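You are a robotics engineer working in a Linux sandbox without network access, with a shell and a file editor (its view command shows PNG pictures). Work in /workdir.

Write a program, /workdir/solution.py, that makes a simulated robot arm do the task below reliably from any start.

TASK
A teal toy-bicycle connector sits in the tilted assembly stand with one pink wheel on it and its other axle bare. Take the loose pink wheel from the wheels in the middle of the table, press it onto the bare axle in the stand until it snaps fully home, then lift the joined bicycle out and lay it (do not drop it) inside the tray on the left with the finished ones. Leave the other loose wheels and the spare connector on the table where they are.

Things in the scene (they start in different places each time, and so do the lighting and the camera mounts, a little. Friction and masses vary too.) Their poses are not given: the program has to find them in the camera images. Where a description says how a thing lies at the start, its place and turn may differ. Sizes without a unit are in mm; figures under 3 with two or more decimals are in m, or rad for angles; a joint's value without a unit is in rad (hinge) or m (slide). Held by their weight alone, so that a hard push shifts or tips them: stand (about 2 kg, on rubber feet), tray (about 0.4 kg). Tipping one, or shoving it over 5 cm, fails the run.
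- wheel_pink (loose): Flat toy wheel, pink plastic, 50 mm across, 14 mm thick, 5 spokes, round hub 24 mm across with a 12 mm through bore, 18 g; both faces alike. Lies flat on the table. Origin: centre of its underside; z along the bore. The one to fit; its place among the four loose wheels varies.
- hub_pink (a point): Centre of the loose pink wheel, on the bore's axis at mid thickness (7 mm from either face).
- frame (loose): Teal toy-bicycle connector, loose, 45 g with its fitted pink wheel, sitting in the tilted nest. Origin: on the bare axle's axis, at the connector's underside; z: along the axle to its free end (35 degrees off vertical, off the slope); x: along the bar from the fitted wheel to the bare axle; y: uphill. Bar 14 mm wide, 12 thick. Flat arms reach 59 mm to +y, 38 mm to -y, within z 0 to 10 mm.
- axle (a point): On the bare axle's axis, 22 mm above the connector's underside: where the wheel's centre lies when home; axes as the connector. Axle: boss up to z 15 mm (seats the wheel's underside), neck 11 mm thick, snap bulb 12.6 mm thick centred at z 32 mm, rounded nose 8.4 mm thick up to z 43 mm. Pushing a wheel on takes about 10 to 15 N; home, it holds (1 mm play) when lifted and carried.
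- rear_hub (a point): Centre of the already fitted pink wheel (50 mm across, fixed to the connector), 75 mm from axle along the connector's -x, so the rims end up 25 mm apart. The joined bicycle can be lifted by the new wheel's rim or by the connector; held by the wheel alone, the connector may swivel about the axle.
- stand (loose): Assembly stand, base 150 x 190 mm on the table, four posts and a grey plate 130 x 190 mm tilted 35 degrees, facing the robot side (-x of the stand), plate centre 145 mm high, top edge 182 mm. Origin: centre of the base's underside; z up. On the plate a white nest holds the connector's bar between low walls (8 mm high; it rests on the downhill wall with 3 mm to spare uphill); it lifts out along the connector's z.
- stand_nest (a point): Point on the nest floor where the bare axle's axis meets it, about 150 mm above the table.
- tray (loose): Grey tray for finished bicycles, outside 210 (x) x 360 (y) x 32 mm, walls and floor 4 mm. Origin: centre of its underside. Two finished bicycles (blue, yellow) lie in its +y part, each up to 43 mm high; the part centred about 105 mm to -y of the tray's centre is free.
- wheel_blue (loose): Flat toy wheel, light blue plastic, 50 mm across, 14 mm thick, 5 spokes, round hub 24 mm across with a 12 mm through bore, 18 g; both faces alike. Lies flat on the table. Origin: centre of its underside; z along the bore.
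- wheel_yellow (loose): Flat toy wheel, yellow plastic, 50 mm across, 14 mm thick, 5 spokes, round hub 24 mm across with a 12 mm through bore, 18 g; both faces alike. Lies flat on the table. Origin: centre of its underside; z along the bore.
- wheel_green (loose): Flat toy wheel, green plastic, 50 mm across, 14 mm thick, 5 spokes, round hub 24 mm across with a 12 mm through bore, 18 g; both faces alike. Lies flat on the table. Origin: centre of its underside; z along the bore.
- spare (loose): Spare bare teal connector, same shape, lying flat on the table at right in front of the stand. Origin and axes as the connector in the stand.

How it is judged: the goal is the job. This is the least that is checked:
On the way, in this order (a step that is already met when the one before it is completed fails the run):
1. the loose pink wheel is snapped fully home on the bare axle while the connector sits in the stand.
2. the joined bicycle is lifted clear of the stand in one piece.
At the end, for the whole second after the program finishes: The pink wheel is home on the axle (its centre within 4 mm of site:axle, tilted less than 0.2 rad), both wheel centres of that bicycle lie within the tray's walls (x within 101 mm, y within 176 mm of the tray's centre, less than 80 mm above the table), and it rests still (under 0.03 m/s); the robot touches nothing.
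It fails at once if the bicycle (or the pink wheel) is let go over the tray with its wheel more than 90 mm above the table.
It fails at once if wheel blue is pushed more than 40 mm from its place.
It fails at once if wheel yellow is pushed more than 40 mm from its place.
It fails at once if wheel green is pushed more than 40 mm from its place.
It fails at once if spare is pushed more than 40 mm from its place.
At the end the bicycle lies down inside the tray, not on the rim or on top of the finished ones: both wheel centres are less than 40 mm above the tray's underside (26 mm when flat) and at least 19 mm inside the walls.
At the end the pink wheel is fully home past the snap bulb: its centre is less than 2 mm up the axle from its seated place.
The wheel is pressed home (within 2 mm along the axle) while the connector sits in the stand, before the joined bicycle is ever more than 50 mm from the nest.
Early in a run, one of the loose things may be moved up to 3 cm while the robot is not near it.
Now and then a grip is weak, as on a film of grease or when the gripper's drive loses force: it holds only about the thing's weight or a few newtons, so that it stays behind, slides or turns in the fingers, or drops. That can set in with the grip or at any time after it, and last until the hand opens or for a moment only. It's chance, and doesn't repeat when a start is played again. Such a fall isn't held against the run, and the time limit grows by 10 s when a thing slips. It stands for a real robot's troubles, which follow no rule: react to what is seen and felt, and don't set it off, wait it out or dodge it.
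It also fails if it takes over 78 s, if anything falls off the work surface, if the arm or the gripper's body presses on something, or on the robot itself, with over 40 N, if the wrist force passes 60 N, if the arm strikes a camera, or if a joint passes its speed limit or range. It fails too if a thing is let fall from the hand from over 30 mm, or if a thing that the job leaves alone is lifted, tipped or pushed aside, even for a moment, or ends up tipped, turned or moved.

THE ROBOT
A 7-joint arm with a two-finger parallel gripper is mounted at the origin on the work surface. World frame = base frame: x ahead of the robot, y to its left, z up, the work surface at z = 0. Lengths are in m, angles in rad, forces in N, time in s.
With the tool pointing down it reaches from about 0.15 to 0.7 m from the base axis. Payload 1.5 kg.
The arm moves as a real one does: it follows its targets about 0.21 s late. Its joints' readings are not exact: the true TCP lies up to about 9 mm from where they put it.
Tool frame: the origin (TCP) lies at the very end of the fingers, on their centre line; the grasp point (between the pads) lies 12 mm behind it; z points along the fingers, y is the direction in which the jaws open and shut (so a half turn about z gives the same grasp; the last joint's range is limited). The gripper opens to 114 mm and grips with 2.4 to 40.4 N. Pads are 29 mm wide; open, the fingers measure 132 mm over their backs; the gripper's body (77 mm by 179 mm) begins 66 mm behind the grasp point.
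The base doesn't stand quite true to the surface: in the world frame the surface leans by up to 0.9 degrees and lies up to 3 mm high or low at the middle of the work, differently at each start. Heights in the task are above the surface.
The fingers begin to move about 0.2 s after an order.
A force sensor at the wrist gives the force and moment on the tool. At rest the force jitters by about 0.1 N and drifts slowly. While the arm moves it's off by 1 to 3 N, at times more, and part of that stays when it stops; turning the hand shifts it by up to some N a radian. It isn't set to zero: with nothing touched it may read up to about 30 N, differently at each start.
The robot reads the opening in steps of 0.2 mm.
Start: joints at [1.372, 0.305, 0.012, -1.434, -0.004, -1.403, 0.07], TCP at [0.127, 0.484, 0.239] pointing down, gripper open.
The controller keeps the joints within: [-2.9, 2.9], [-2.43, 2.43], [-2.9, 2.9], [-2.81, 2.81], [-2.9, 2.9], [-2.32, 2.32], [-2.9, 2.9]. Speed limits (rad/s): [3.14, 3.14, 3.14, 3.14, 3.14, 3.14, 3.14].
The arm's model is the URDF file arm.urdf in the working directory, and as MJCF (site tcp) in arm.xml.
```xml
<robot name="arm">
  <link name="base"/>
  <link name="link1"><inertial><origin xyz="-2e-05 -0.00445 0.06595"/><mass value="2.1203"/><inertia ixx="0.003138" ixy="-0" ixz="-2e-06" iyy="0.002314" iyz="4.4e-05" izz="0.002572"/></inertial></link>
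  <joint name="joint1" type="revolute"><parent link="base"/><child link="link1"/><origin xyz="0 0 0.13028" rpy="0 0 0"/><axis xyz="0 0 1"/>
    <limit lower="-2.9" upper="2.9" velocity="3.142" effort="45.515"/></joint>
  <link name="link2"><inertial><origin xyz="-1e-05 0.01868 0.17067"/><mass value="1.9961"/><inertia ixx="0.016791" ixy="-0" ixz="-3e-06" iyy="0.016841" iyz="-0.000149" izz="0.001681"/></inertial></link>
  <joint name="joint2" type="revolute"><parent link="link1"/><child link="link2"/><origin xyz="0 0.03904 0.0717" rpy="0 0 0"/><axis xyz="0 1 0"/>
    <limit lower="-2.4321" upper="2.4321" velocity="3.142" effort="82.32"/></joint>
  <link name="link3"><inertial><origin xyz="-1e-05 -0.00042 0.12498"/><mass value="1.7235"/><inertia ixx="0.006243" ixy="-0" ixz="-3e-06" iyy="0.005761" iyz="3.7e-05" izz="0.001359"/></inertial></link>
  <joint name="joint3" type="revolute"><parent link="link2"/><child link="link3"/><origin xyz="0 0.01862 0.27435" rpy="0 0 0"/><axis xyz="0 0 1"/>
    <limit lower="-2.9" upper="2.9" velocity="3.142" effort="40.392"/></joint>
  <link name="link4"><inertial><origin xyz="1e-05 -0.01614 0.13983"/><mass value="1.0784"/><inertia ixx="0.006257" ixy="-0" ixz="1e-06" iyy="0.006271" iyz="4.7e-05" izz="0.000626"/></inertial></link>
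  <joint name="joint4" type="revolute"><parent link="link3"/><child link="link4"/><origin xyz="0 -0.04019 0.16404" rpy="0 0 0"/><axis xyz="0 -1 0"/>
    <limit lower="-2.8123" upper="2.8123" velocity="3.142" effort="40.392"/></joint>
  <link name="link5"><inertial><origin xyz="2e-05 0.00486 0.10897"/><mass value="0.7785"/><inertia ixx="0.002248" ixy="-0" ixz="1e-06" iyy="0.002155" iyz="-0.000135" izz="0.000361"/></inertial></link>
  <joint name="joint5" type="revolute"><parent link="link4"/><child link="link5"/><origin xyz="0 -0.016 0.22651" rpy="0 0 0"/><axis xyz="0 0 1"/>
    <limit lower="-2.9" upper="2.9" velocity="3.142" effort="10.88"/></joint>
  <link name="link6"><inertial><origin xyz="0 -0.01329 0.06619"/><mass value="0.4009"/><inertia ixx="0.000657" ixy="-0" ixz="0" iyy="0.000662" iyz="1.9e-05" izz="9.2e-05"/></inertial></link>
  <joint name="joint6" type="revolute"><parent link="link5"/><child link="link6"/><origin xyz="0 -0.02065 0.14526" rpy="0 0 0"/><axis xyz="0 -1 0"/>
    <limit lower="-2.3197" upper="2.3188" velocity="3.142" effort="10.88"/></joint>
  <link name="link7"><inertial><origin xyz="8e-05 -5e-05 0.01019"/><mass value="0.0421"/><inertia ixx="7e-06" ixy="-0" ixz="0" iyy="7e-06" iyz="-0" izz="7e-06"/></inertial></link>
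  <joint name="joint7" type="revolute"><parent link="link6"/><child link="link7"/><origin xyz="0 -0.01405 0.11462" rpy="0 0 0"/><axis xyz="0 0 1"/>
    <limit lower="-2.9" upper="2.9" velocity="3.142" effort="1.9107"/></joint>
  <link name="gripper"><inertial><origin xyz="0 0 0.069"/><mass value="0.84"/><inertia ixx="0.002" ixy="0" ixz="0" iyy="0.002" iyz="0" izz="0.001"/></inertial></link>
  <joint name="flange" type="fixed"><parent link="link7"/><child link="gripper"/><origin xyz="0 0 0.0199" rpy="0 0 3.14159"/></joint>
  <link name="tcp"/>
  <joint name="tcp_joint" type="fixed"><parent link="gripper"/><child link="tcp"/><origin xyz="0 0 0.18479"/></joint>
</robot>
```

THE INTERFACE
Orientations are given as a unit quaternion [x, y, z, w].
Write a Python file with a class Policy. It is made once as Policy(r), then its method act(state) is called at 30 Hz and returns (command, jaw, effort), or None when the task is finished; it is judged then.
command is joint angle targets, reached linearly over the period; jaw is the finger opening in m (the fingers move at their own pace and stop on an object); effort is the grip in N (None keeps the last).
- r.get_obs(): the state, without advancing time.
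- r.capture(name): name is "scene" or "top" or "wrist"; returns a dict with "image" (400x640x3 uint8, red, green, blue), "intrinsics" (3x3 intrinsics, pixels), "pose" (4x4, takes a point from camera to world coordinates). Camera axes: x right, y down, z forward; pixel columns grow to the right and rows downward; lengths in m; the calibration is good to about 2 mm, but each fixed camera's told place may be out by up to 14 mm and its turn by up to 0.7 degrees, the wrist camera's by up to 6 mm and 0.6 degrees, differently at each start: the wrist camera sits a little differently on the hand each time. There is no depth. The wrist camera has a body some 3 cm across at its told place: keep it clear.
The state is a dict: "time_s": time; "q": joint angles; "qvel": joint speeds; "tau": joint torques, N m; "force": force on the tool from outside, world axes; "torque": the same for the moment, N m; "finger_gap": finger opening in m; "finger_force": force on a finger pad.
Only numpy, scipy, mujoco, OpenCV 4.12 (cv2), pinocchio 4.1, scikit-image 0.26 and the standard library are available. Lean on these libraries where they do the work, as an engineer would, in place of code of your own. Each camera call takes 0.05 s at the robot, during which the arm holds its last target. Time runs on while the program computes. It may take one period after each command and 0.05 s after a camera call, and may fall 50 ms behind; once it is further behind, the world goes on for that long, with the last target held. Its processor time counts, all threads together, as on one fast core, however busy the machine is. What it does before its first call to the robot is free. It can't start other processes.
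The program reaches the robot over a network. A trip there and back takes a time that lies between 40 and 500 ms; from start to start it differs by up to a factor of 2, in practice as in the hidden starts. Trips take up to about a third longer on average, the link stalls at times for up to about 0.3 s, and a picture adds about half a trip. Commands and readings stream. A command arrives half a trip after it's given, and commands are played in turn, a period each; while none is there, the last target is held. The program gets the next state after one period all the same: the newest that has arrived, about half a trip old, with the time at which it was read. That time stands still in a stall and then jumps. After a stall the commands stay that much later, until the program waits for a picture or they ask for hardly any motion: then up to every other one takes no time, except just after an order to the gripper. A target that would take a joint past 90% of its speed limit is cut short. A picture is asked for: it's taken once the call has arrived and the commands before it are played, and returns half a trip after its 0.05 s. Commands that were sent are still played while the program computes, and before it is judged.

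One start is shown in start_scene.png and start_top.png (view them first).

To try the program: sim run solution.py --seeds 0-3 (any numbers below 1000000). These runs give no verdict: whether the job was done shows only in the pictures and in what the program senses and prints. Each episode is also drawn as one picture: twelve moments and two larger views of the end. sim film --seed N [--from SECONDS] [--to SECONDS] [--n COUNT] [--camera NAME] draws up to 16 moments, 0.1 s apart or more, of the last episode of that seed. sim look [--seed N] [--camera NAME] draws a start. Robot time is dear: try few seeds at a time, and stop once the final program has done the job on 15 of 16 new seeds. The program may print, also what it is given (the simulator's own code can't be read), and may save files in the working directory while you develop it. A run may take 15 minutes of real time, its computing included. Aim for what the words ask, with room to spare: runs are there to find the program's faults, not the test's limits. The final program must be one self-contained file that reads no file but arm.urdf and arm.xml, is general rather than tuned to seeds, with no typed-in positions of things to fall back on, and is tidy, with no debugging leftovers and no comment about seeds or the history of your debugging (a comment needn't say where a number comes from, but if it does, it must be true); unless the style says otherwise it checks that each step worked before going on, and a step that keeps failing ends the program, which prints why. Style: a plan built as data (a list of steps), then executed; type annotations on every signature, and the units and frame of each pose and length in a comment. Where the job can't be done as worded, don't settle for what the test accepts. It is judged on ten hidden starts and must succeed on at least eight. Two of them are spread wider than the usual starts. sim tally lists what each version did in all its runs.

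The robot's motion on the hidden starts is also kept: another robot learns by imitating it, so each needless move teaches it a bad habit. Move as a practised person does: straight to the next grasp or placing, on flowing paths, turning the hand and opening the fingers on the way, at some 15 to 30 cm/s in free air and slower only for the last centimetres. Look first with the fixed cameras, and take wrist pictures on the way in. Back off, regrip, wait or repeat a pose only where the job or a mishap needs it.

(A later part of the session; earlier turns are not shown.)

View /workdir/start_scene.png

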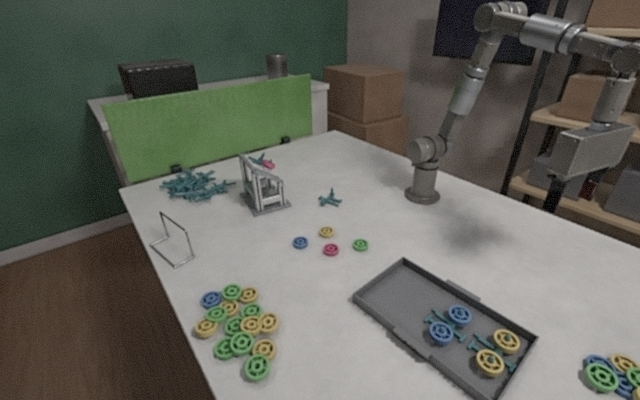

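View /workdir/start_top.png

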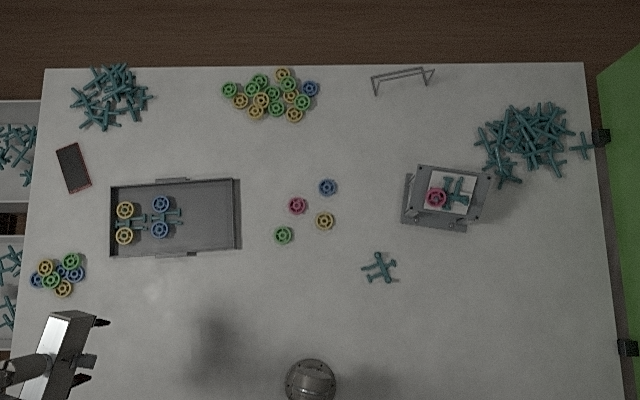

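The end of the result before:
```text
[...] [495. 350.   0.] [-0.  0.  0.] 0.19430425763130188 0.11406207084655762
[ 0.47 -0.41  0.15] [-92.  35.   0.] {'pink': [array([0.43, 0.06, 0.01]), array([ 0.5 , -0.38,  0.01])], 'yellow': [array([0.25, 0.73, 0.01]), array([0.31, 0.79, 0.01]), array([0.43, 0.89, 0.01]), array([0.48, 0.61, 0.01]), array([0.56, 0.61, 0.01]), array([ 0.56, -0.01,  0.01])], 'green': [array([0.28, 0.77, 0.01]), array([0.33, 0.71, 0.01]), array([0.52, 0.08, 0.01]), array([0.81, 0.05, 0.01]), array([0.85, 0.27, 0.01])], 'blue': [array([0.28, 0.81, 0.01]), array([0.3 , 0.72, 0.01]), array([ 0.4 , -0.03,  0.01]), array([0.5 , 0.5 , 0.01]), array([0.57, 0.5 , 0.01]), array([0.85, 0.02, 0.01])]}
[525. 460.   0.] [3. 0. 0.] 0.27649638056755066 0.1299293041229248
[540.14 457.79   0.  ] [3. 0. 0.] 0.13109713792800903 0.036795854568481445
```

```bash
cd /workdir; sed -i 's/(11.8, 1, 36)\] + \[(6.0, -1, 24)/(11.6, 1, 36)] + [(6.25, -1, 24)/; s/(19.7, -1, 60)/(19.75, -1, 60)/' src/b_shapes.py
cat > src/d_arm.py <<'E'
# ------------------------------------------------------------------------------------ motion

CRUISE = 0.28                        # m/s in free air
TURN_RATE = 1.5                      # rad/s of the hand
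ACCELERATION = 0.9                   # m/s^2
JOINT_RATE = 2.4                     # rad/s
JOINT_MARGIN = 0.05                  # rad kept from the ends of the ranges


class Mishap(Exception):
    """A step did not work; the message says why."""


@dataclass(frozen=True)
class Route:
    """A smooth tool path (world), sampled evenly along its length."""
    positions: Array                 # m
    angles: Array                    # rad: ZYX Euler angles away from pointing down

    @classmethod
    def through(cls, start: Array, corners: Sequence[Array], goal: Array,
                turning: tuple[float, float] = (0.0, 1.0)) -> Route:
        """From pose to pose (world), rounding corners (world, m), and turning the hand between
        two fractions of the way."""
        control = np.array([start[:3, 3], *corners, goal[:3, 3]])
        degree = min(2, len(control) - 1)
        knots = np.r_[[0] * degree, np.linspace(0, 1, len(control) - degree + 1), [1] * degree]
        curve = BSpline(knots, control, degree)(np.linspace(0, 1, 400))
        along = np.r_[0, np.cumsum(np.linalg.norm(np.diff(curve, axis=0), axis=1) + 1e-9)]
        share = np.linspace(0, 1, 150)
        positions = np.column_stack([np.interp(share * along[-1], along, axis) for axis in curve.T])
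        first, last = (Rotation.from_matrix((pose @ FLIP)[:3, :3]).as_euler("ZYX")
                       for pose in (start, goal))
        turned = np.clip((share - turning[0]) / (turning[1] - turning[0]), 0, 1)
        turned = (turned + turned * turned * (3 - 2 * turned)) / 2
        return cls(positions, first + turned[:, None] * (last - first))

    def poses(self, stations: Array) -> Array:
        """Tool poses (world) at fractional sample numbers."""
        table = np.c_[self.positions, self.angles]
        rows = np.column_stack([np.interp(stations, np.arange(len(table)), c) for c in table.T])
        poses = np.tile(np.eye(4), (len(rows), 1, 1))
        poses[:, :3, 3] = rows[:, :3]
        poses[:, :3, :3] = Rotation.from_euler("ZYX", rows[:, 3:]).as_matrix()
        return poses @ FLIP

    def timed(self, speed: float, leave: tuple[float, float], arrive: tuple[float, float]) -> Array:
        """One tool pose (world) per period, at up to speed (m/s); leave and arrive are a length (m)
        at either end of the route and the speed (m/s) allowed on it."""
        lengths = np.linalg.norm(np.diff(self.positions, axis=0), axis=1) + 1e-9
        turns = np.linalg.norm(np.diff(self.angles, axis=0), axis=1)
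        along = np.cumsum(lengths)
        limit = np.minimum(speed, TURN_RATE * lengths / (turns + 1e-12))
        for near, slow in ((along <= leave[0], leave[1]), (along >= along[-1] - arrive[0], arrive[1])):
            limit[near] = np.minimum(limit[near], slow)
        limit[[0, -1]] = np.minimum(limit[[0, -1]], np.sqrt(ACCELERATION * lengths[0] / 2))
        gaps = np.abs(along[:, None] - along)
        speeds = np.sqrt((limit ** 2 + 2 * ACCELERATION * gaps).min(axis=1))
        times = np.r_[0, np.cumsum(lengths / speeds)]
        ticks = np.arange(-1, times[-1] / PERIOD + 2) * PERIOD
        stations = gaussian_filter1d(np.interp(ticks, times, np.arange(len(times))), 1.0, mode="nearest")
        return self.poses(np.r_[stations[1:-1], len(times) - 1])


class Arm:
    """The robot: its latest state, its present command, and motions that update the command."""

    def __init__(self, robot: Any) -> None:
        self.model = mujoco.MjModel.from_xml_path("arm.xml")
        self.data = mujoco.MjData(self.model)
        self.robot = robot
        self.state: dict[str, Any] = {}
        self.joints = np.zeros(7)            # commanded (rad)
        self.jaw = 0.114                     # commanded opening (m)
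        self.effort = 40.0                   # commanded grip (N)
        self.told_mount = np.eye(4)          # wrist camera in the tool frame, as reported
        self.mount = np.eye(4)               # the same, as calibrated

    def forward(self, joints: Array) -> Array:
        """Tool pose (world) at joint angles (rad)."""
        self.data.qpos[:] = joints
        mujoco.mj_kinematics(self.model, self.data)
        site = self.data.site("tcp")
        return pose_of(site.xpos, site.xmat.reshape(3, 3))

    @property
    def target(self) -> Array:
        """Commanded tool pose (world)."""
        return self.forward(self.joints)

    @property
    def tool(self) -> Array:
        """Measured tool pose (world)."""
        return self.forward(self.state["q"])

    @property
    def gap(self) -> float:
        """Measured opening (m)."""
        return float(self.state["finger_gap"])

    def inverse(self, pose: Array) -> Array:
        """Joint angles (rad) for a tool pose (world) near the commanded one, elbow kept up."""
        joints, jacobian = self.joints.copy(), np.zeros((6, 7))
        posture = -0.03 * joints * (np.arange(7) == 2)
        for _ in range(3):
            now = self.forward(joints)
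            mujoco.mj_comPos(self.model, self.data)
            mujoco.mj_jacSite(self.model, self.data, jacobian[:3], jacobian[3:], self.model.site("tcp").id)
            error = np.r_[pose[:3, 3] - now[:3, 3],
                          Rotation.from_matrix(pose[:3, :3] @ now[:3, :3].T).as_rotvec()]
            joints += posture + jacobian.T @ np.linalg.solve(
                jacobian @ jacobian.T + 1e-4 * np.eye(6), error - jacobian @ posture)
            joints = joints.clip(*(self.model.jnt_range + (JOINT_MARGIN, -JOINT_MARGIN)).T)
            posture[:] = 0
        if distance(self.forward(joints), pose) > 5 * MM:
            raise Mishap("the place is out of the arm's reach")
        return joints

    def step_to(self, pose: Array) -> Motion:
        """Command a nearby tool pose (world), in one period unless a joint would be too fast."""
        start, end = self.joints, self.inverse(pose)
        count = max(1, int(np.ceil(np.abs(end - start).max() / (JOINT_RATE * PERIOD))))
        for joints in np.linspace(start, end, count + 1)[1:]:
            self.joints = joints
            yield

    def follow(self, route: Route, speed: float = CRUISE, leave: tuple[float, float] = (0, CRUISE),
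               arrive: tuple[float, float] = (0, CRUISE),
               until: Callable[[], bool] = lambda: False) -> Motion:
        """Run along a route (see Route.timed); returns whether `until` cut it short."""
        for pose in route.timed(speed, leave, arrive):
            if until():
                return True
            yield from self.step_to(pose)
        return False

    def wait(self, until: Callable[[], bool], limit: float) -> Motion:
        """Hold the command until a condition is met, for at most limit (s); returns whether it was."""
        for _ in range(round(limit / PERIOD)):
            if until():
                return True
            yield
        return until()

    def look(self, camera: str) -> Picture:
        """Take a picture; a wrist picture gets the calibrated camera pose."""
        shot = self.robot.capture(camera)
        self.state = self.robot.get_obs()
        if camera != "wrist":
            return Picture(shot["image"], shot["intrinsics"], shot["pose"])
        tool = shot["pose"] @ np.linalg.inv(self.told_mount)
        return Picture(shot["image"], shot["intrinsics"], tool @ self.mount, tool)


E
cat > src/e_job.py <<'E'
class Job:
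    def __init__(self, arm): self.arm=arm
    def hidden(self,p,extra=()):
        return p.cover([apply(p.tool,b) for b in finger_blocks(self.arm.gap)]+list(extra))
    def run(self):
        a=self.arm; rep=lambda n,T,s=0:print(n,round(a.state['time_s'],2),(T[:3,3]*1e3).round(1),Rotation.from_matrix(T[:3,:3]).as_euler('ZXY',degrees=True).round(1),round(s,2))
        top=a.look('top'); p=a.look('wrist')
        a.told_mount=np.linalg.inv(a.tool)@p.pose
        a.mount=calibrate_wrist(replace(p,tool=a.tool),a.gap)
        C=find_connector(top); rep('conn',C)
        w=min(find_wheels(top,'pink',.007),key=lambda c:abs(c[1]))
        tray,_=find_tray(top,shift(.45,.4),.25,np.radians(np.arange(-30,31,3)),.005)
        yaw=.5; a.jaw=.066
        yield from a.follow(Route.through(a.target,[],hand_down(w+(0,0,.10),yaw)@shift(-.015)))
        p=a.look('wrist'); c=find_wheels(p,'pink',.007)[0]
        f=fit_shape(p,WHEEL,pose_of(c),[.01]*3+[.015,.015,1e-4],hidden=self.hidden(p)); rep('wheel',f.pose,f.support)
        g=hand_down(f.pose[:3,3]-(0,0,.004),yaw)
        yield from a.follow(Route.through(a.target,[g[:3,3]+(0,0,.05),g[:3,3]+(0,0,.025)],g),arrive=(.015,.05))
        a.jaw=0
        yield from a.wait(lambda:False,1.0)
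        look=C@shift(0,-.025,.107)@turn('Z',np.pi/2)@FLIP
        yield from a.follow(Route.through(a.target,[g[:3,3]+(0,0,.2)],look,(.12,.95)))
        for k in range(3):
            p=a.look('wrist')
            f=fit_shape(p,WHEEL,p.tool@shift(0,0,-.004)@FLIP,[.003,.001,.003,.01,.05,1e-4],hidden=self.hidden(p)); H=np.linalg.inv(p.tool)@f.pose; rep('held',H@FLIP,f.support)
            hid=self.hidden(p,[apply(f.pose,disc(0,26,(-7,7)))])
            if k==0: C=find_connector(p,hid)
            f=fit_shape(p,HALF_BICYCLE,C,[.01]*3+[.02,.02,.1],hidden=hid); C=f.pose; rep('conn',C,f.support)
            at=lambda z:C@shift(0,0,z)@turn('Z',np.pi/2)@np.linalg.inv(H)
            if k==0: yield from a.follow(Route.through(a.target,[at(.075)[:3,3]],at(.058)))
            if k==1:
                yield from a.wait(lambda:False,.3)
                f0=a.state['force'].copy(); self.f0=f0; self.C=C; self.H=H
                push=lambda:(a.state['force']-f0)@C[:3,2]
                yield from a.follow(Route.through(a.target,[at(.054)[:3,3]],at(.019)),speed=.012,arrive=(.006,.004),until=lambda:push()>22)
                yield from a.wait(lambda:False,.7)
        out=(a.target@shift(0,0,-.07))[:3,3]
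        goal=hand_down(apply(tray,TRAY_FREE)+(0,0,.12),.6)
        yield from a.follow(Route.through(a.target,[out],a.target@shift(0,0,-.05)),speed=.1)
        a.look('wrist');a.look('scene')
        yield from a.follow(Route.through(a.target,[out+(0,.25,0)],goal,(.1,.9)))
        a.look('wrist');a.look('scene');a.look('top')

class Policy:
    def __init__(self,r):
        self.arm=Arm(r); self.job=Job(self.arm); self.g=None
    def act(self,state):
        a=self.arm; a.state=state
        if self.g is None: a.joints=state['q'].copy(); self.g=self.job.run()
        try: next(self.g)
        except StopIteration: return None
        return a.joints,a.jaw,a.effort
E
cat > dev/logwrap.py <<'E'


import pickle as _pk, time as _tm
class _R:
    def __init__(s,r,o): s.r=r; s.o=o
    def get_obs(s): return s.r.get_obs()
    def capture(s,n):
        c=s.r.capture(n); s.o.pics.append(dict(c,name=n,i=len(s.o.log),st=s.r.get_obs())); return c
_P=Policy
class Policy(_P):
    def __init__(s,r):
        s.log=[];s.pics=[];super().__init__(_R(r,s))
    def dump(s):
        import zlib
        ex={k:v for k,v in vars(s.job).items() if isinstance(v,np.ndarray)}
        ex.update(mount=s.arm.mount,told=s.arm.told_mount)
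        n='data/run_%s.pkl'%_tm.strftime('%H%M%S_')+str(zlib.crc32(s.log[0][0]['force'].tobytes())%1000)
        _pk.dump((s.log,s.pics,ex),open(n,'wb')); print('saved',n)
    def act(s,st):
        try: o=super().act(st)
        except Exception:
            import traceback; print(traceback.format_exc()); o=None
        if o is None: s.dump(); return None
        o=s.tamper(st,o)
        s.log.append((st,np.array(o[0]),o[1],o[2])); return o
    def tamper(s,st,o): return o
E
cat > build.sh <<'E'
cat src/[a-z]_*.py > solution.py; cat solution.py dev/logwrap.py > dev/logged.py; cp solution.py dev/v.py
E
sh build.sh; sim run dev/logged.py --seeds 1
```

```text
seed 1: ran (21.48 s, 0.17 s of it while the program computed)
  peaks (forces smoothed over 0.04 s; joint_speed as a share of its limit): {'wrist_N': 8.17, 'joint_speed': 0.3}
  printed:
    conn 0.47 [ 474.8 -409.8  150. ] [-92.  35.   0.] 0
    wheel 3.25 [435.3  45.1   3.5] [ 0.  -0.2  0.1] 0.85
    held 7.97 [-0.1 -0.1 -2.6] [-0.  -0.1 -3.5] 0.76
    conn 7.97 [ 489.4 -425.2  146.4] [-91.7  33.6   0.3] 0.92
    held 8.9 [ 0.  -0.2 -2.9] [-0.  -0.  -3.3] 0.77
    conn 8.9 [ 490.  -424.9  145.4] [-91.8  33.8   0.8] 0.84
    held 14.68 [ 0.3 -0.1 -3.8] [-0.  -0.  -1.5] 0.77
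    conn 14.68 [ 489.9 -425.5  146. ] [-91.8  34.6   1.4] 0.82
    saved data/run_060813_.pkl125
seed 1 drawn, picture: /workdir/pics/film_4_1.png
1 run
```

```bash
cd /workdir; cat > dev/show.py <<'E'
import sys;sys.path.insert(0,'dev')
from v import *
from kin import fk
import pickle,glob
np.set_printoptions(precision=1,suppress=True,linewidth=200)
def load(k):
    f=sorted(glob.glob('data/run_*'))[int(k)] if k.lstrip('-').isdigit() else k
    return pickle.load(open(f,'rb'))
def sheet(P,path='/tmp/a.png'):
    I=[cv2.putText(p['image'][...,::-1].copy(),'%d %.1f'%(k,p['st']['time_s']),(5,15),0,.5,(0,255,255)) for k,p in enumerate(P)]
    while len(I)%3:I.append(I[0]*0)
    cv2.imwrite(path,np.vstack([np.hstack(I[i:i+3]) for i in range(0,len(I),3)]))
if __name__=='__main__':
    L,P,X=load(sys.argv[1]); sheet(P)
    if len(sys.argv)>2:
        t0,t1,st=float(sys.argv[2]),float(sys.argv[3]),int(sys.argv[4]);C=X.get('C',X.get('connector'));H=X.get('H',X.get('held'));f0=None
        for s,q,j,e in L[::st]:
            if t0<=s['time_s']<=t1:
                if f0 is None:f0=s['force'];m0=s['torque']
                w=lambda q:(np.linalg.inv(C)@fk(q)@H)[:3,3]*1e3
                print('%.2f'%s['time_s'],'cmd',w(q),'meas',w(s['q']),'F',(s['force']-f0)@C[:3,:3],'gap %.1f ff %.1f'%(s['finger_gap']*1e3,s['finger_force']),j,e)
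E
python dev/show.py -1 8.9 16 3
```

View /tmp/a.png

```text
8.96 cmd [-0.1  0.3 59.4] meas [-2.8  0.5 60.7] F [0. 0. 0.] gap 49.9 ff 40.0 0 40.0
9.07 cmd [-0.1  0.3 59.4] meas [-1.3  0.7 59.8] F [-0.1  0.3  0.2] gap 49.9 ff 40.0 0 40.0
9.17 cmd [-0.1  0.3 59.4] meas [ 0.5 -0.2 60.3] F [0.3 0.3 0.3] gap 49.9 ff 40.0 0 40.0
9.27 cmd [-0.1  0.3 58.7] meas [ 1.9 -0.9 60.7] F [-0.1  0.6  0.2] gap 49.9 ff 40.0 0 40.0
9.38 cmd [-0.1  0.3 57.5] meas [ 1.1 -0.4 60.3] F [0.4 0.4 0.5] gap 49.9 ff 40.0 0 40.0
9.47 cmd [-0.   0.2 56.3] meas [ 1.5 -0.6 60.3] F [ 0.2 -0.1  0.4] gap 49.9 ff 40.0 0 40.0
9.57 cmd [-0.   0.2 55.1] meas [ 0.4  0.8 59.4] F [-0.1  0.7  0.4] gap 49.9 ff 40.0 0 40.0
9.66 cmd [-0.   0.2 53.9] meas [ 0.4  1.5 58.7] F [0.4 0.2 0.7] gap 49.9 ff 40.0 0 40.0
9.77 cmd [-0.   0.2 52.7] meas [ 0.6  1.9 57.8] F [0.1 0.7 0.6] gap 49.9 ff 40.0 0 40.0
9.86 cmd [-0.   0.1 51.5] meas [ 1.   2.3 57. ] F [0.2 0.5 0.5] gap 49.9 ff 40.0 0 40.0
9.97 cmd [-0.   0.1 50.3] meas [ 0.7  1.7 55.5] F [ 0.2 -0.   0.2] gap 49.9 ff 40.0 0 40.0
10.07 cmd [-0.   0.1 49.1] meas [ 0.4  1.  54. ] F [0.2 0.7 0.3] gap 49.9 ff 40.0 0 40.0
10.16 cmd [-0.   0.1 47.9] meas [ 0.2  0.7 52.9] F [0.4 0.5 0.5] gap 49.9 ff 40.0 0 40.0
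10.27 cmd [-0.   0.1 46.7] meas [ 0.1  0.4 51.5] F [0.3 0.7 0.2] gap 49.9 ff 40.0 0 40.0
10.34 cmd [-0.   0.1 45.5] meas [ 0.1  0.3 50.6] F [0.2 0.7 0.2] gap 49.9 ff 40.0 0 40.0
10.47 cmd [-0.   0.1 44.3] meas [ 0.   0.2 49. ] F [0.2 0.5 0.3] gap 49.9 ff 40.0 0 40.0
10.57 cmd [-0.   0.1 43.1] meas [ 0.   0.1 47.8] F [0.  0.2 0.1] gap 49.9 ff 40.0 0 40.0
10.67 cmd [-0.   0.1 41.9] meas [ 0.   0.1 46.6] F [0.  0.4 0.6] gap 49.9 ff 40.0 0 40.0
10.77 cmd [-0.   0.  40.7] meas [-0.   0.1 45.4] F [0.2 0.3 0.2] gap 49.9 ff 40.0 0 40.0
10.87 cmd [-0.   0.  39.5] meas [-0.   0.1 44.2] F [0.  0.1 0.5] gap 49.9 ff 40.0 0 40.0
10.97 cmd [-0.   0.  38.3] meas [-0.   0.1 42.9] F [0.2 0.8 0.6] gap 49.9 ff 40.0 0 40.0
11.07 cmd [-0.   0.  37.1] meas [-0.   0.1 41.8] F [0.  0.3 0.6] gap 49.9 ff 40.0 0 40.0
11.16 cmd [-0.   0.  35.9] meas [ 0.1 -0.2 40.8] F [ 0.2 -0.   0.1] gap 49.9 ff 40.0 0 40.0
11.26 cmd [-0.   0.  34.7] meas [ 0.2 -0.2 39.6] F [0.1 0.3 1.2] gap 49.9 ff 40.0 0 40.0
11.38 cmd [-0.   0.  33.5] meas [ 0.3 -0.2 38.8] F [-0.5  0.4  3.2] gap 49.9 ff 40.0 0 40.0
11.44 cmd [-0.   0.  32.3] meas [ 0.3 -0.2 38.2] F [-0.5  0.1  4.2] gap 49.9 ff 40.0 0 40.0
11.56 cmd [-0.   0.  31.1] meas [ 0.7  0.  36.6] F [-0.1  0.2  2.8] gap 49.9 ff 40.0 0 40.0
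11.67 cmd [-0.   0.  29.9] meas [ 0.8  0.  35.3] F [0.1 0.1 2.7] gap 49.9 ff 40.0 0 40.0
11.77 cmd [-0.   0.  28.7] meas [ 0.8  0.1 33.9] F [-0.1  0.7  3.7] gap 49.9 ff 40.0 0 40.0
11.86 cmd [-0.   0.  27.5] meas [ 0.8  0.1 32.7] F [0.  0.7 4.1] gap 49.9 ff 40.0 0 40.0
11.95 cmd [-0.   0.  26.3] meas [ 0.8  0.2 31.7] F [0.1 0.9 4.6] gap 49.9 ff 40.0 0 40.0
12.07 cmd [-0.   0.  25.2] meas [ 0.8  0.1 30.2] F [0.2 1.  3.3] gap 49.9 ff 40.0 0 40.0
12.17 cmd [-0.   0.  24.8] meas [ 0.8 -0.  29. ] F [0.3 1.  3.1] gap 49.9 ff 40.0 0 40.0
12.28 cmd [-0.   0.  24.4] meas [ 0.8  0.  27.7] F [0.3 1.2 4.1] gap 49.9 ff 40.0 0 40.0
12.38 cmd [-0.  0. 24.] meas [ 0.8  0.  26.6] F [0.8 1.4 2.9] gap 49.9 ff 40.0 0 40.0
12.47 cmd [-0.   0.  23.6] meas [ 0.7  0.1 25.5] F [0.8 1.3 2.9] gap 49.9 ff 40.0 0 40.0
12.57 cmd [-0.   0.  23.2] meas [-2.3  0.3 23. ] F [0.2 0.2 0.3] gap 49.9 ff 40.0 0 40.0
12.65 cmd [-0.   0.  22.8] meas [-2.1  0.3 22.6] F [0.7 0.8 0.4] gap 49.9 ff 40.0 0 40.0
12.76 cmd [-0.   0.  22.4] meas [-2.  -0.  22.6] F [0.2 0.4 0.3] gap 49.9 ff 40.0 0 40.0
12.86 cmd [-0.  0. 22.] meas [-1.7  0.  22.6] F [-0.   0.5  0.4] gap 49.9 ff 40.0 0 40.0
12.97 cmd [-0.   0.  21.6] meas [-1.3  0.  22.5] F [0.1 0.8 0.1] gap 49.9 ff 40.0 0 40.0
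13.07 cmd [-0.   0.  21.2] meas [-0.9 -0.  22.3] F [0.1 0.8 0.3] gap 49.9 ff 40.0 0 40.0
13.17 cmd [-0.   0.  20.8] meas [-0.6 -0.1 22.1] F [-0.4  0.7  0.5] gap 49.9 ff 40.0 0 40.0
13.27 cmd [-0.   0.  20.4] meas [-0.3 -0.1 21.8] F [-0.4  0.7  0.2] gap 49.9 ff 40.0 0 40.0
13.38 cmd [-0.  0. 20.] meas [-0.2 -0.1 21.6] F [-0.7  0.7  1.5] gap 49.9 ff 40.0 0 40.0
13.47 cmd [-0.   0.  19.6] meas [-0.  -0.1 21.5] F [-0.6  0.5  2.7] gap 49.9 ff 40.0 0 40.0
13.55 cmd [-0.  -0.  19.2] meas [ 0.1 -0.1 21.5] F [-1.   0.6  3.5] gap 49.9 ff 40.0 0 40.0
13.64 cmd [ 0. -0. 19.] meas [ 0.3 -0.1 21.4] F [-1.3  0.4  4.8] gap 49.9 ff 40.0 0 40.0
13.77 cmd [ 0. -0. 19.] meas [ 0.9 -0.2 21.3] F [-1.7  1.   6. ] gap 49.9 ff 40.0 0 40.0
13.87 cmd [ 0. -0. 19.] meas [ 1.  -0.2 21.3] F [-2.6  1.3  7.5] gap 49.9 ff 40.0 0 40.0
13.97 cmd [ 0. -0. 19.] meas [ 1.5 -0.3 21.3] F [-2.1  1.   7.6] gap 49.9 ff 40.0 0 40.0
14.07 cmd [ 0. -0. 19.] meas [ 1.5 -0.3 21.3] F [-2.2  1.4  8.3] gap 49.9 ff 40.0 0 40.0
14.18 cmd [ 0. -0. 19.] meas [ 1.5 -0.3 21.3] F [-2.4  1.3  8.1] gap 49.9 ff 40.0 0 40.0
14.25 cmd [ 0. -0. 19.] meas [ 1.5 -0.3 21.3] F [-2.5  1.3  8.3] gap 49.9 ff 40.0 0 40.0
14.36 cmd [ 0. -0. 19.] meas [ 1.5 -0.3 21.3] F [-2.4  1.2  8.4] gap 49.9 ff 40.0 0 40.0
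14.75 cmd [ 0.  -0.1 21.4] meas [ 1.5 -0.3 21.3] F [-2.2  1.3  8.1] gap 49.9 ff 40.0 0 40.0
14.85 cmd [ 0.  -0.6 29.8] meas [ 1.5 -0.3 21.3] F [-2.4  1.2  8.4] gap 49.9 ff 40.0 0 40.0
14.94 cmd [ 0.  -1.2 39.8] meas [ 1.5 -0.3 21.3] F [-2.5  1.1  8.2] gap 49.9 ff 40.0 0 40.0
15.05 cmd [ 0.  -1.8 49.8] meas [ 1.5 -0.3 21.3] F [-2.2  1.4  7.9] gap 49.9 ff 40.0 0 40.0
15.15 cmd [ 0.  -2.4 59.8] meas [ 0.  -0.5 21.9] F [ 1.2  1.4 -0.5] gap 49.9 ff 40.0 0 40.0
15.25 cmd [ 0.  -2.9 69.7] meas [-3.  -0.3 27.3] F [ 0.5  0.3 -1.5] gap 49.9 ff 40.0 0 40.0
15.35 cmd [ 0. -3. 70.] meas [-2.7 -1.6 37.5] F [ 0.6  0.8 -0.5] gap 49.9 ff 40.0 0 40.0
15.44 cmd [ 0.  -2.9 68.9] meas [-1.5 -3.2 47.9] F [0.4 0.6 0.2] gap 49.9 ff 40.0 0 40.0
```

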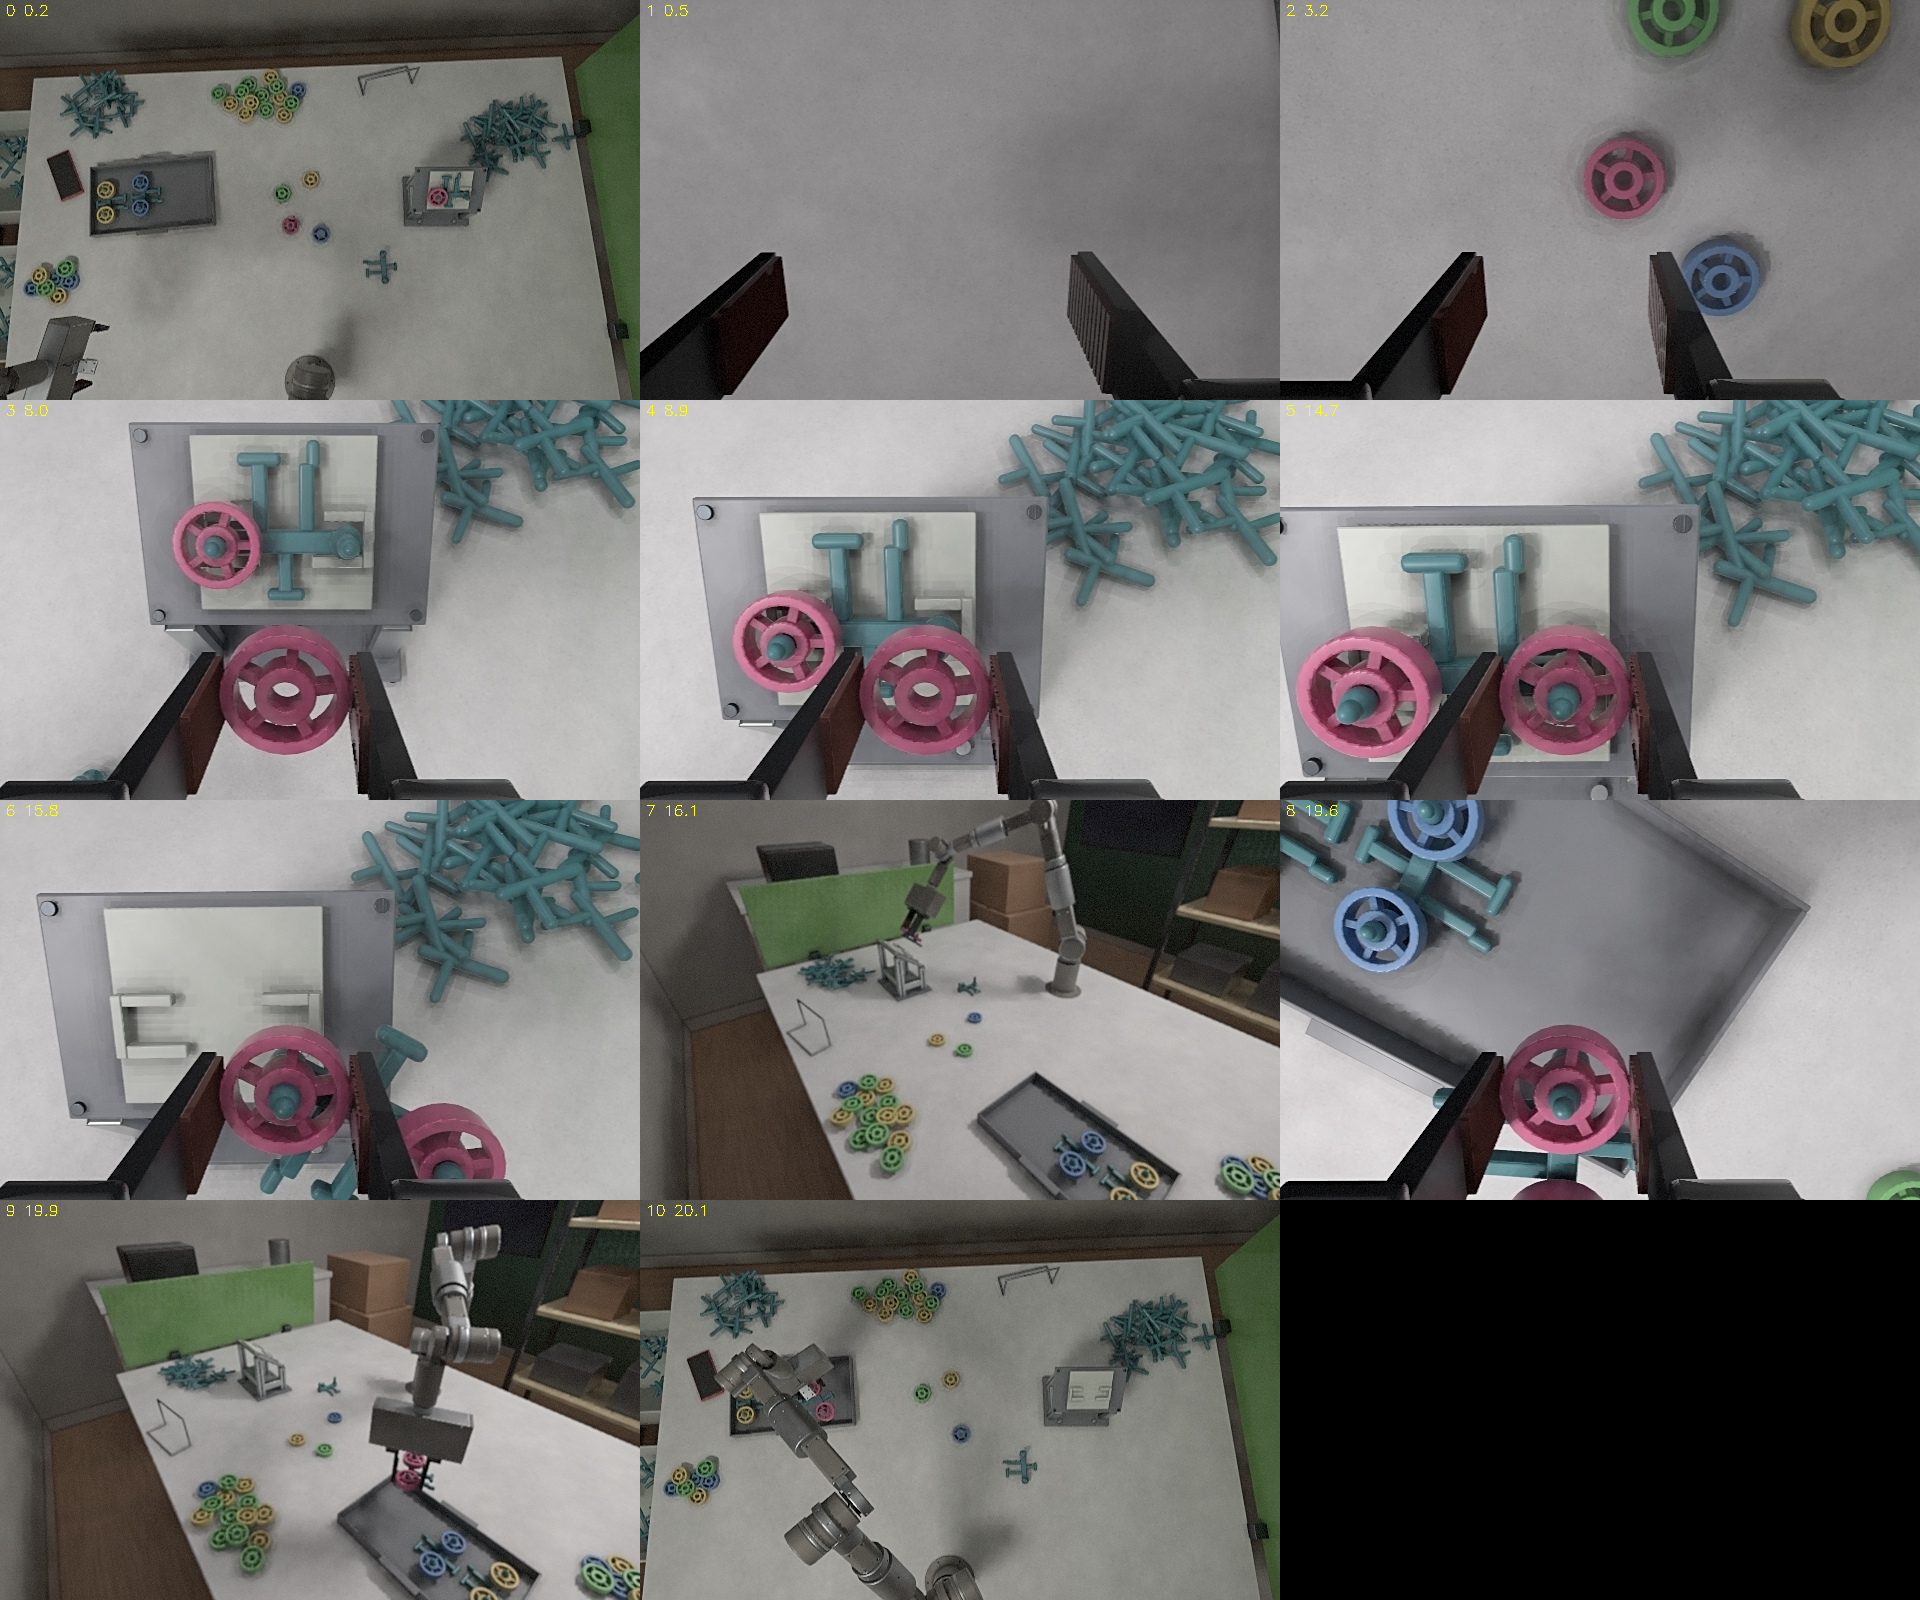

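```bash
cd /workdir; cat > dev/t2.py <<'E'
from show import *
np.set_printoptions(precision=2)
L,P,X=load('-1')
def pic(c):
    T=c['pose']@np.linalg.inv(X['told']);return Picture(c['image'],c['intrinsics'],T@X['mount'],T)
def eul(T): return Rotation.from_matrix(T[:3,:3]).as_euler('ZXY',degrees=True)
def draw(p,sh,T,hid,box):
    im=cv2.resize(p.image[...,::-1],None,fx=5,fy=5,interpolation=cv2.INTER_CUBIC)
    pts,n,o,_=match_edges(p,sh,T,2,hid,True);uv=p.project(apply(T,pts))
    for a,b,c in zip(uv,n,o):
        cv2.circle(im,tuple(((a+.5)*5-.5).round().astype(int)),1,(0,255,255),-1)
        if np.isfinite(c):cv2.circle(im,tuple(((a+b*c+.5)*5-.5).round().astype(int)),1,(0,255,0),-1)
    x,y=box;return im[y*5:y*5+800,x*5:x*5+800]
ims=[]
for k in (3,4,5,6,8):
    p=pic(P[k]);hid=p.cover(apply(p.tool,b) for b in finger_blocks(.05))
    for nm,sh in (('all',WHEEL),('rings',Shape([],WHEEL.marks)),('outline',Shape(WHEEL.solids))):
        f=fit_shape(p,sh,p.tool@shift(0,0,-.004)@FLIP,[.003,.001,.003,.01,.1,1e-4],hidden=hid,reaches=(3,3,2,2,2));H=np.linalg.inv(p.tool)@f.pose@FLIP
        print(k,nm,H[:3,3]*1e3,eul(H),round(f.support,2))
        if nm=='all' and k in(3,5): ims.append(draw(p,WHEEL,f.pose,hid,(205,210)))
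cv2.imwrite('/tmp/a.png',np.hstack(ims))
p=pic(P[5]);C=X['C'];f=fit_shape(p,wheel_shape(bore=False),C@shift(-.075,0,.022),[.003]*3+[.1,.1,1e-4]);R=np.linalg.inv(C)@f.pose;print('rear',R[:3,3]*1e3,eul(R))
p=pic(P[8]);T,s=find_tray(p,shift(.525,.46,-.003),.06,np.radians(np.arange(-9,10,1.5)),.003);print(T[:3,3],eul(T),s)
for uv,z in (((230,88),.008),((210,147),.008),((98,128),.03),((150,12),.03)): print(apply(np.linalg.inv(T),p.at_height(np.array(uv),z))*1e3)
for s,q,j,e in L[::2]:
    if 3.2<s['time_s']<6.2: print('%.2f'%s['time_s'],fk(q)[:3,3]*1e3,fk(s['q'])[:3,3]*1e3,s['force'],'%.1f %.1f'%(s['finger_gap']*1e3,s['finger_force']),j)
E
python dev/t2.py
```

View /tmp/a.png

```text
3 all [-0.15 -0.15 -2.53] [-0.01 -0.03 -3.68] 0.76
3 rings [ 0.04 -0.12 -2.71] [-0.01 -0.13 -3.12] 0.57
3 outline [ 0.1  -0.21 -3.57] [-0.   -0.   -0.77] 1.0
4 all [ 0.05 -0.18 -2.96] [-0.   -0.02 -3.28] 0.77
4 rings [ 0.79 -0.05 -3.97] [-0.01 -0.28 -1.65] 0.62
4 outline [ 0.23 -0.18 -4.06] [-0.    0.03  0.34] 1.0
5 all [ 0.27 -0.15 -3.75] [-0.   -0.05 -1.6 ] 0.77
5 rings [ 1.32  0.06 -5.24] [ 0.   -0.37  0.37] 0.68
5 outline [ 0.16 -0.18 -3.99] [ 0.    0.04 -0.63] 1.0
6 all [-0.26  0.03 -2.6 ] [-0.    0.02 -2.88] 0.73
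6 rings [ 1.06  0.13 -4.56] [-0.   -0.35 -1.06] 0.59
6 outline [-0.08 -0.14 -3.44] [ 0.    0.03 -0.83] 0.95
8 all [ 0.08 -0.23 -3.4 ] [-0.    0.02 -0.98] 0.8
8 rings [ 0.2  -0.26 -3.58] [ 0.    0.22 -0.72] 0.68
8 outline [ 0.13 -0.07 -3.64] [-0.    0.01 -0.08] 0.93
rear [-74.04   0.05  23.47] [0.   1.23 0.78]
[ 0.54  0.46 -0.  ] [3. 0. 0.] 0.11351911723613739
[ 20.38 -24.46  11.  ]
[-18.31 -30.73  11.  ]
[-36.81  26.86  33.  ]
[35.69 27.83 33.  ]
3.33 [415.13  51.18 104.75] [411.28  51.59 108.41] [ -1.09 -13.95  -6.24] 66.1 0.0 0.066
3.38 [417.06  50.6   99.41] [412.28  51.31 108.03] [ -0.92 -14.37  -6.43] 66.1 0.0 0.066
3.45 [420.29  49.62  90.31] [413.    51.33 107.69] [ -1.15 -13.69  -6.02] 66.1 0.0 0.066
3.51 [424.72  48.27  77.43] [413.43  51.44 107.4 ] [ -1.32 -13.88  -6.19] 66.1 0.0 0.066
3.58 [429.91  46.7   61.22] [413.77  51.69 106.72] [ -0.77 -14.22  -6.18] 66.1 0.0 0.066
3.66 [434.27  45.37  44.75] [414.38  52.5  104.27] [ -2.24 -14.45  -6.79] 66.1 0.0 0.066
3.72 [435.3   45.06  31.11] [418.8   53.44 100.7 ] [ -0.87 -13.04  -5.35] 66.1 0.0 0.066
3.76 [435.3   45.06  21.38] [421.92  52.39  96.35] [ -0.29 -13.89  -5.94] 66.1 0.0 0.066
3.84 [435.3   45.06  15.47] [425.97  50.55  83.45] [ -1.02 -13.71  -5.8 ] 66.1 0.0 0.066
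3.92 [435.3   45.06  11.81] [429.24  48.95  68.3 ] [ -2.19 -13.57  -7.22] 66.1 0.0 0.066
3.98 [435.3   45.06   8.48] [433.62  47.79  54.3 ] [ -1.27 -13.46  -6.85] 66.1 0.0 0.066
4.06 [435.3   45.06   5.14] [436.51  46.41  40.84] [ -0.11 -13.52  -6.3 ] 66.1 0.0 0.066
4.12 [435.3   45.06   1.92] [436.98  45.26  32.14] [ -0.48 -14.24  -6.03] 66.1 0.0 0.066
4.17 [435.3   45.06  -0.09] [437.38  44.23  25.21] [ -0.61 -14.91  -6.29] 66.1 0.0 0.066
4.25 [435.3   45.06  -0.48] [437.16  44.61  18.29] [ -0.9  -14.59  -6.66] 66.1 0.0 0.066
4.33 [435.3   45.06  -0.48] [436.58  44.83  12.92] [ -0.81 -14.2   -6.23] 66.1 0.0 0
4.38 [435.3   45.06  -0.48] [435.96  45.04   9.34] [ -0.73 -13.79  -5.82] 66.1 0.0 0
4.45 [435.3   45.06  -0.48] [435.15  45.11   5.79] [ -1.1  -14.23  -6.  ] 66.1 0.0 0
4.53 [435.3   45.06  -0.48] [434.64  45.09   2.87] [ -0.28 -13.83  -6.25] 66.1 0.0 0
4.58 [435.3   45.06  -0.48] [434.89  45.1    1.69] [ -0.28 -14.08  -5.95] 66.1 0.0 0
4.66 [435.3   45.06  -0.48] [435.04  45.12   0.58] [ -0.73 -14.31  -6.34] 65.9 0.0 0
4.72 [435.3   45.06  -0.48] [435.15  45.14   0.15] [ -0.82 -14.14  -6.02] 61.5 0.0 0
4.79 [435.3   45.06  -0.48] [435.21  45.14  -0.08] [ -1.03 -13.97  -5.9 ] 54.7 0.0 0
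4.85 [435.3   45.06  -0.48] [435.26  45.13  -0.16] [ -0.69 -13.88  -5.41] 50.1 40.0 0
4.91 [435.3   45.06  -0.48] [435.29  45.14  -0.16] [ -1.19 -14.03  -5.32] 49.9 40.0 0
4.99 [435.3   45.06  -0.48] [435.43  45.17  -0.16] [ -1.21 -14.33  -5.18] 49.9 40.0 0
5.06 [435.3   45.06  -0.48] [435.44  45.17  -0.17] [ -0.95 -14.02  -4.18] 49.9 40.0 0
5.10 [435.3   45.06  -0.48] [435.44  45.17  -0.17] [ -1.1  -13.86  -4.77] 49.9 40.0 0
5.18 [435.3   45.06  -0.48] [435.44  45.17  -0.17] [ -1.19 -13.97  -3.91] 49.9 40.0 0
5.26 [435.3   45.06  -0.48] [435.44  45.17  -0.18] [ -1.28 -14.05  -3.63] 49.9 40.0 0
5.32 [435.3   45.05   1.  ] [435.44  45.17  -0.18] [ -1.11 -14.21  -3.37] 49.9 40.0 0
5.38 [435.29  44.98   4.64] [435.44  45.17  -0.18] [ -1.25 -14.1   -3.24] 49.9 40.0 0
5.45 [435.25  44.61  11.87] [435.44  45.17  -0.19] [ -1.41 -14.21  -2.49] 49.9 40.0 0
5.49 [435.14  43.39  23.15] [435.43  45.17  -0.19] [ -1.06 -14.22  -2.34] 49.9 40.0 0
5.58 [434.86  40.44  38.11] [435.43  45.17  -0.2 ] [ -1.5  -14.34  -1.67] 49.9 40.0 0
5.63 [434.35  34.99  55.28] [435.42  45.16  -0.2 ] [ -0.49 -13.85  -1.39] 49.9 40.0 0
5.70 [433.62  27.14  72.16] [435.24  45.2    0.3 ] [ -0.71 -14.06  -7.33] 49.9 40.0 0
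5.78 [432.69  17.22  87.93] [431.29  44.52   5.63] [ -0.62 -13.71  -7.99] 49.9 40.0 0
5.85 [431.6    5.51 102.41] [429.88  43.83  14.42] [ -1.13 -14.06  -7.41] 49.9 40.0 0
5.91 [430.37  -7.66 115.57] [431.19  42.85  24.9 ] [ -1.62 -12.65  -7.59] 49.9 40.0 0
5.98 [429.03 -22.   127.44] [433.    38.91  40.86] [ -1.65 -14.63  -7.05] 49.9 40.0 0
6.05 [427.6  -37.24 138.11] [432.79  34.04  56.13] [ -0.34 -14.08  -5.73] 49.9 40.0 0
6.12 [426.11 -53.19 147.7 ] [432.45  24.94  73.48] [ -0.54 -12.91  -6.48] 49.9 40.0 0
6.17 [424.57 -69.67 156.31] [431.96  17.06  84.69] [ -1.18 -13.6   -6.16] 49.9 40.0 0
```

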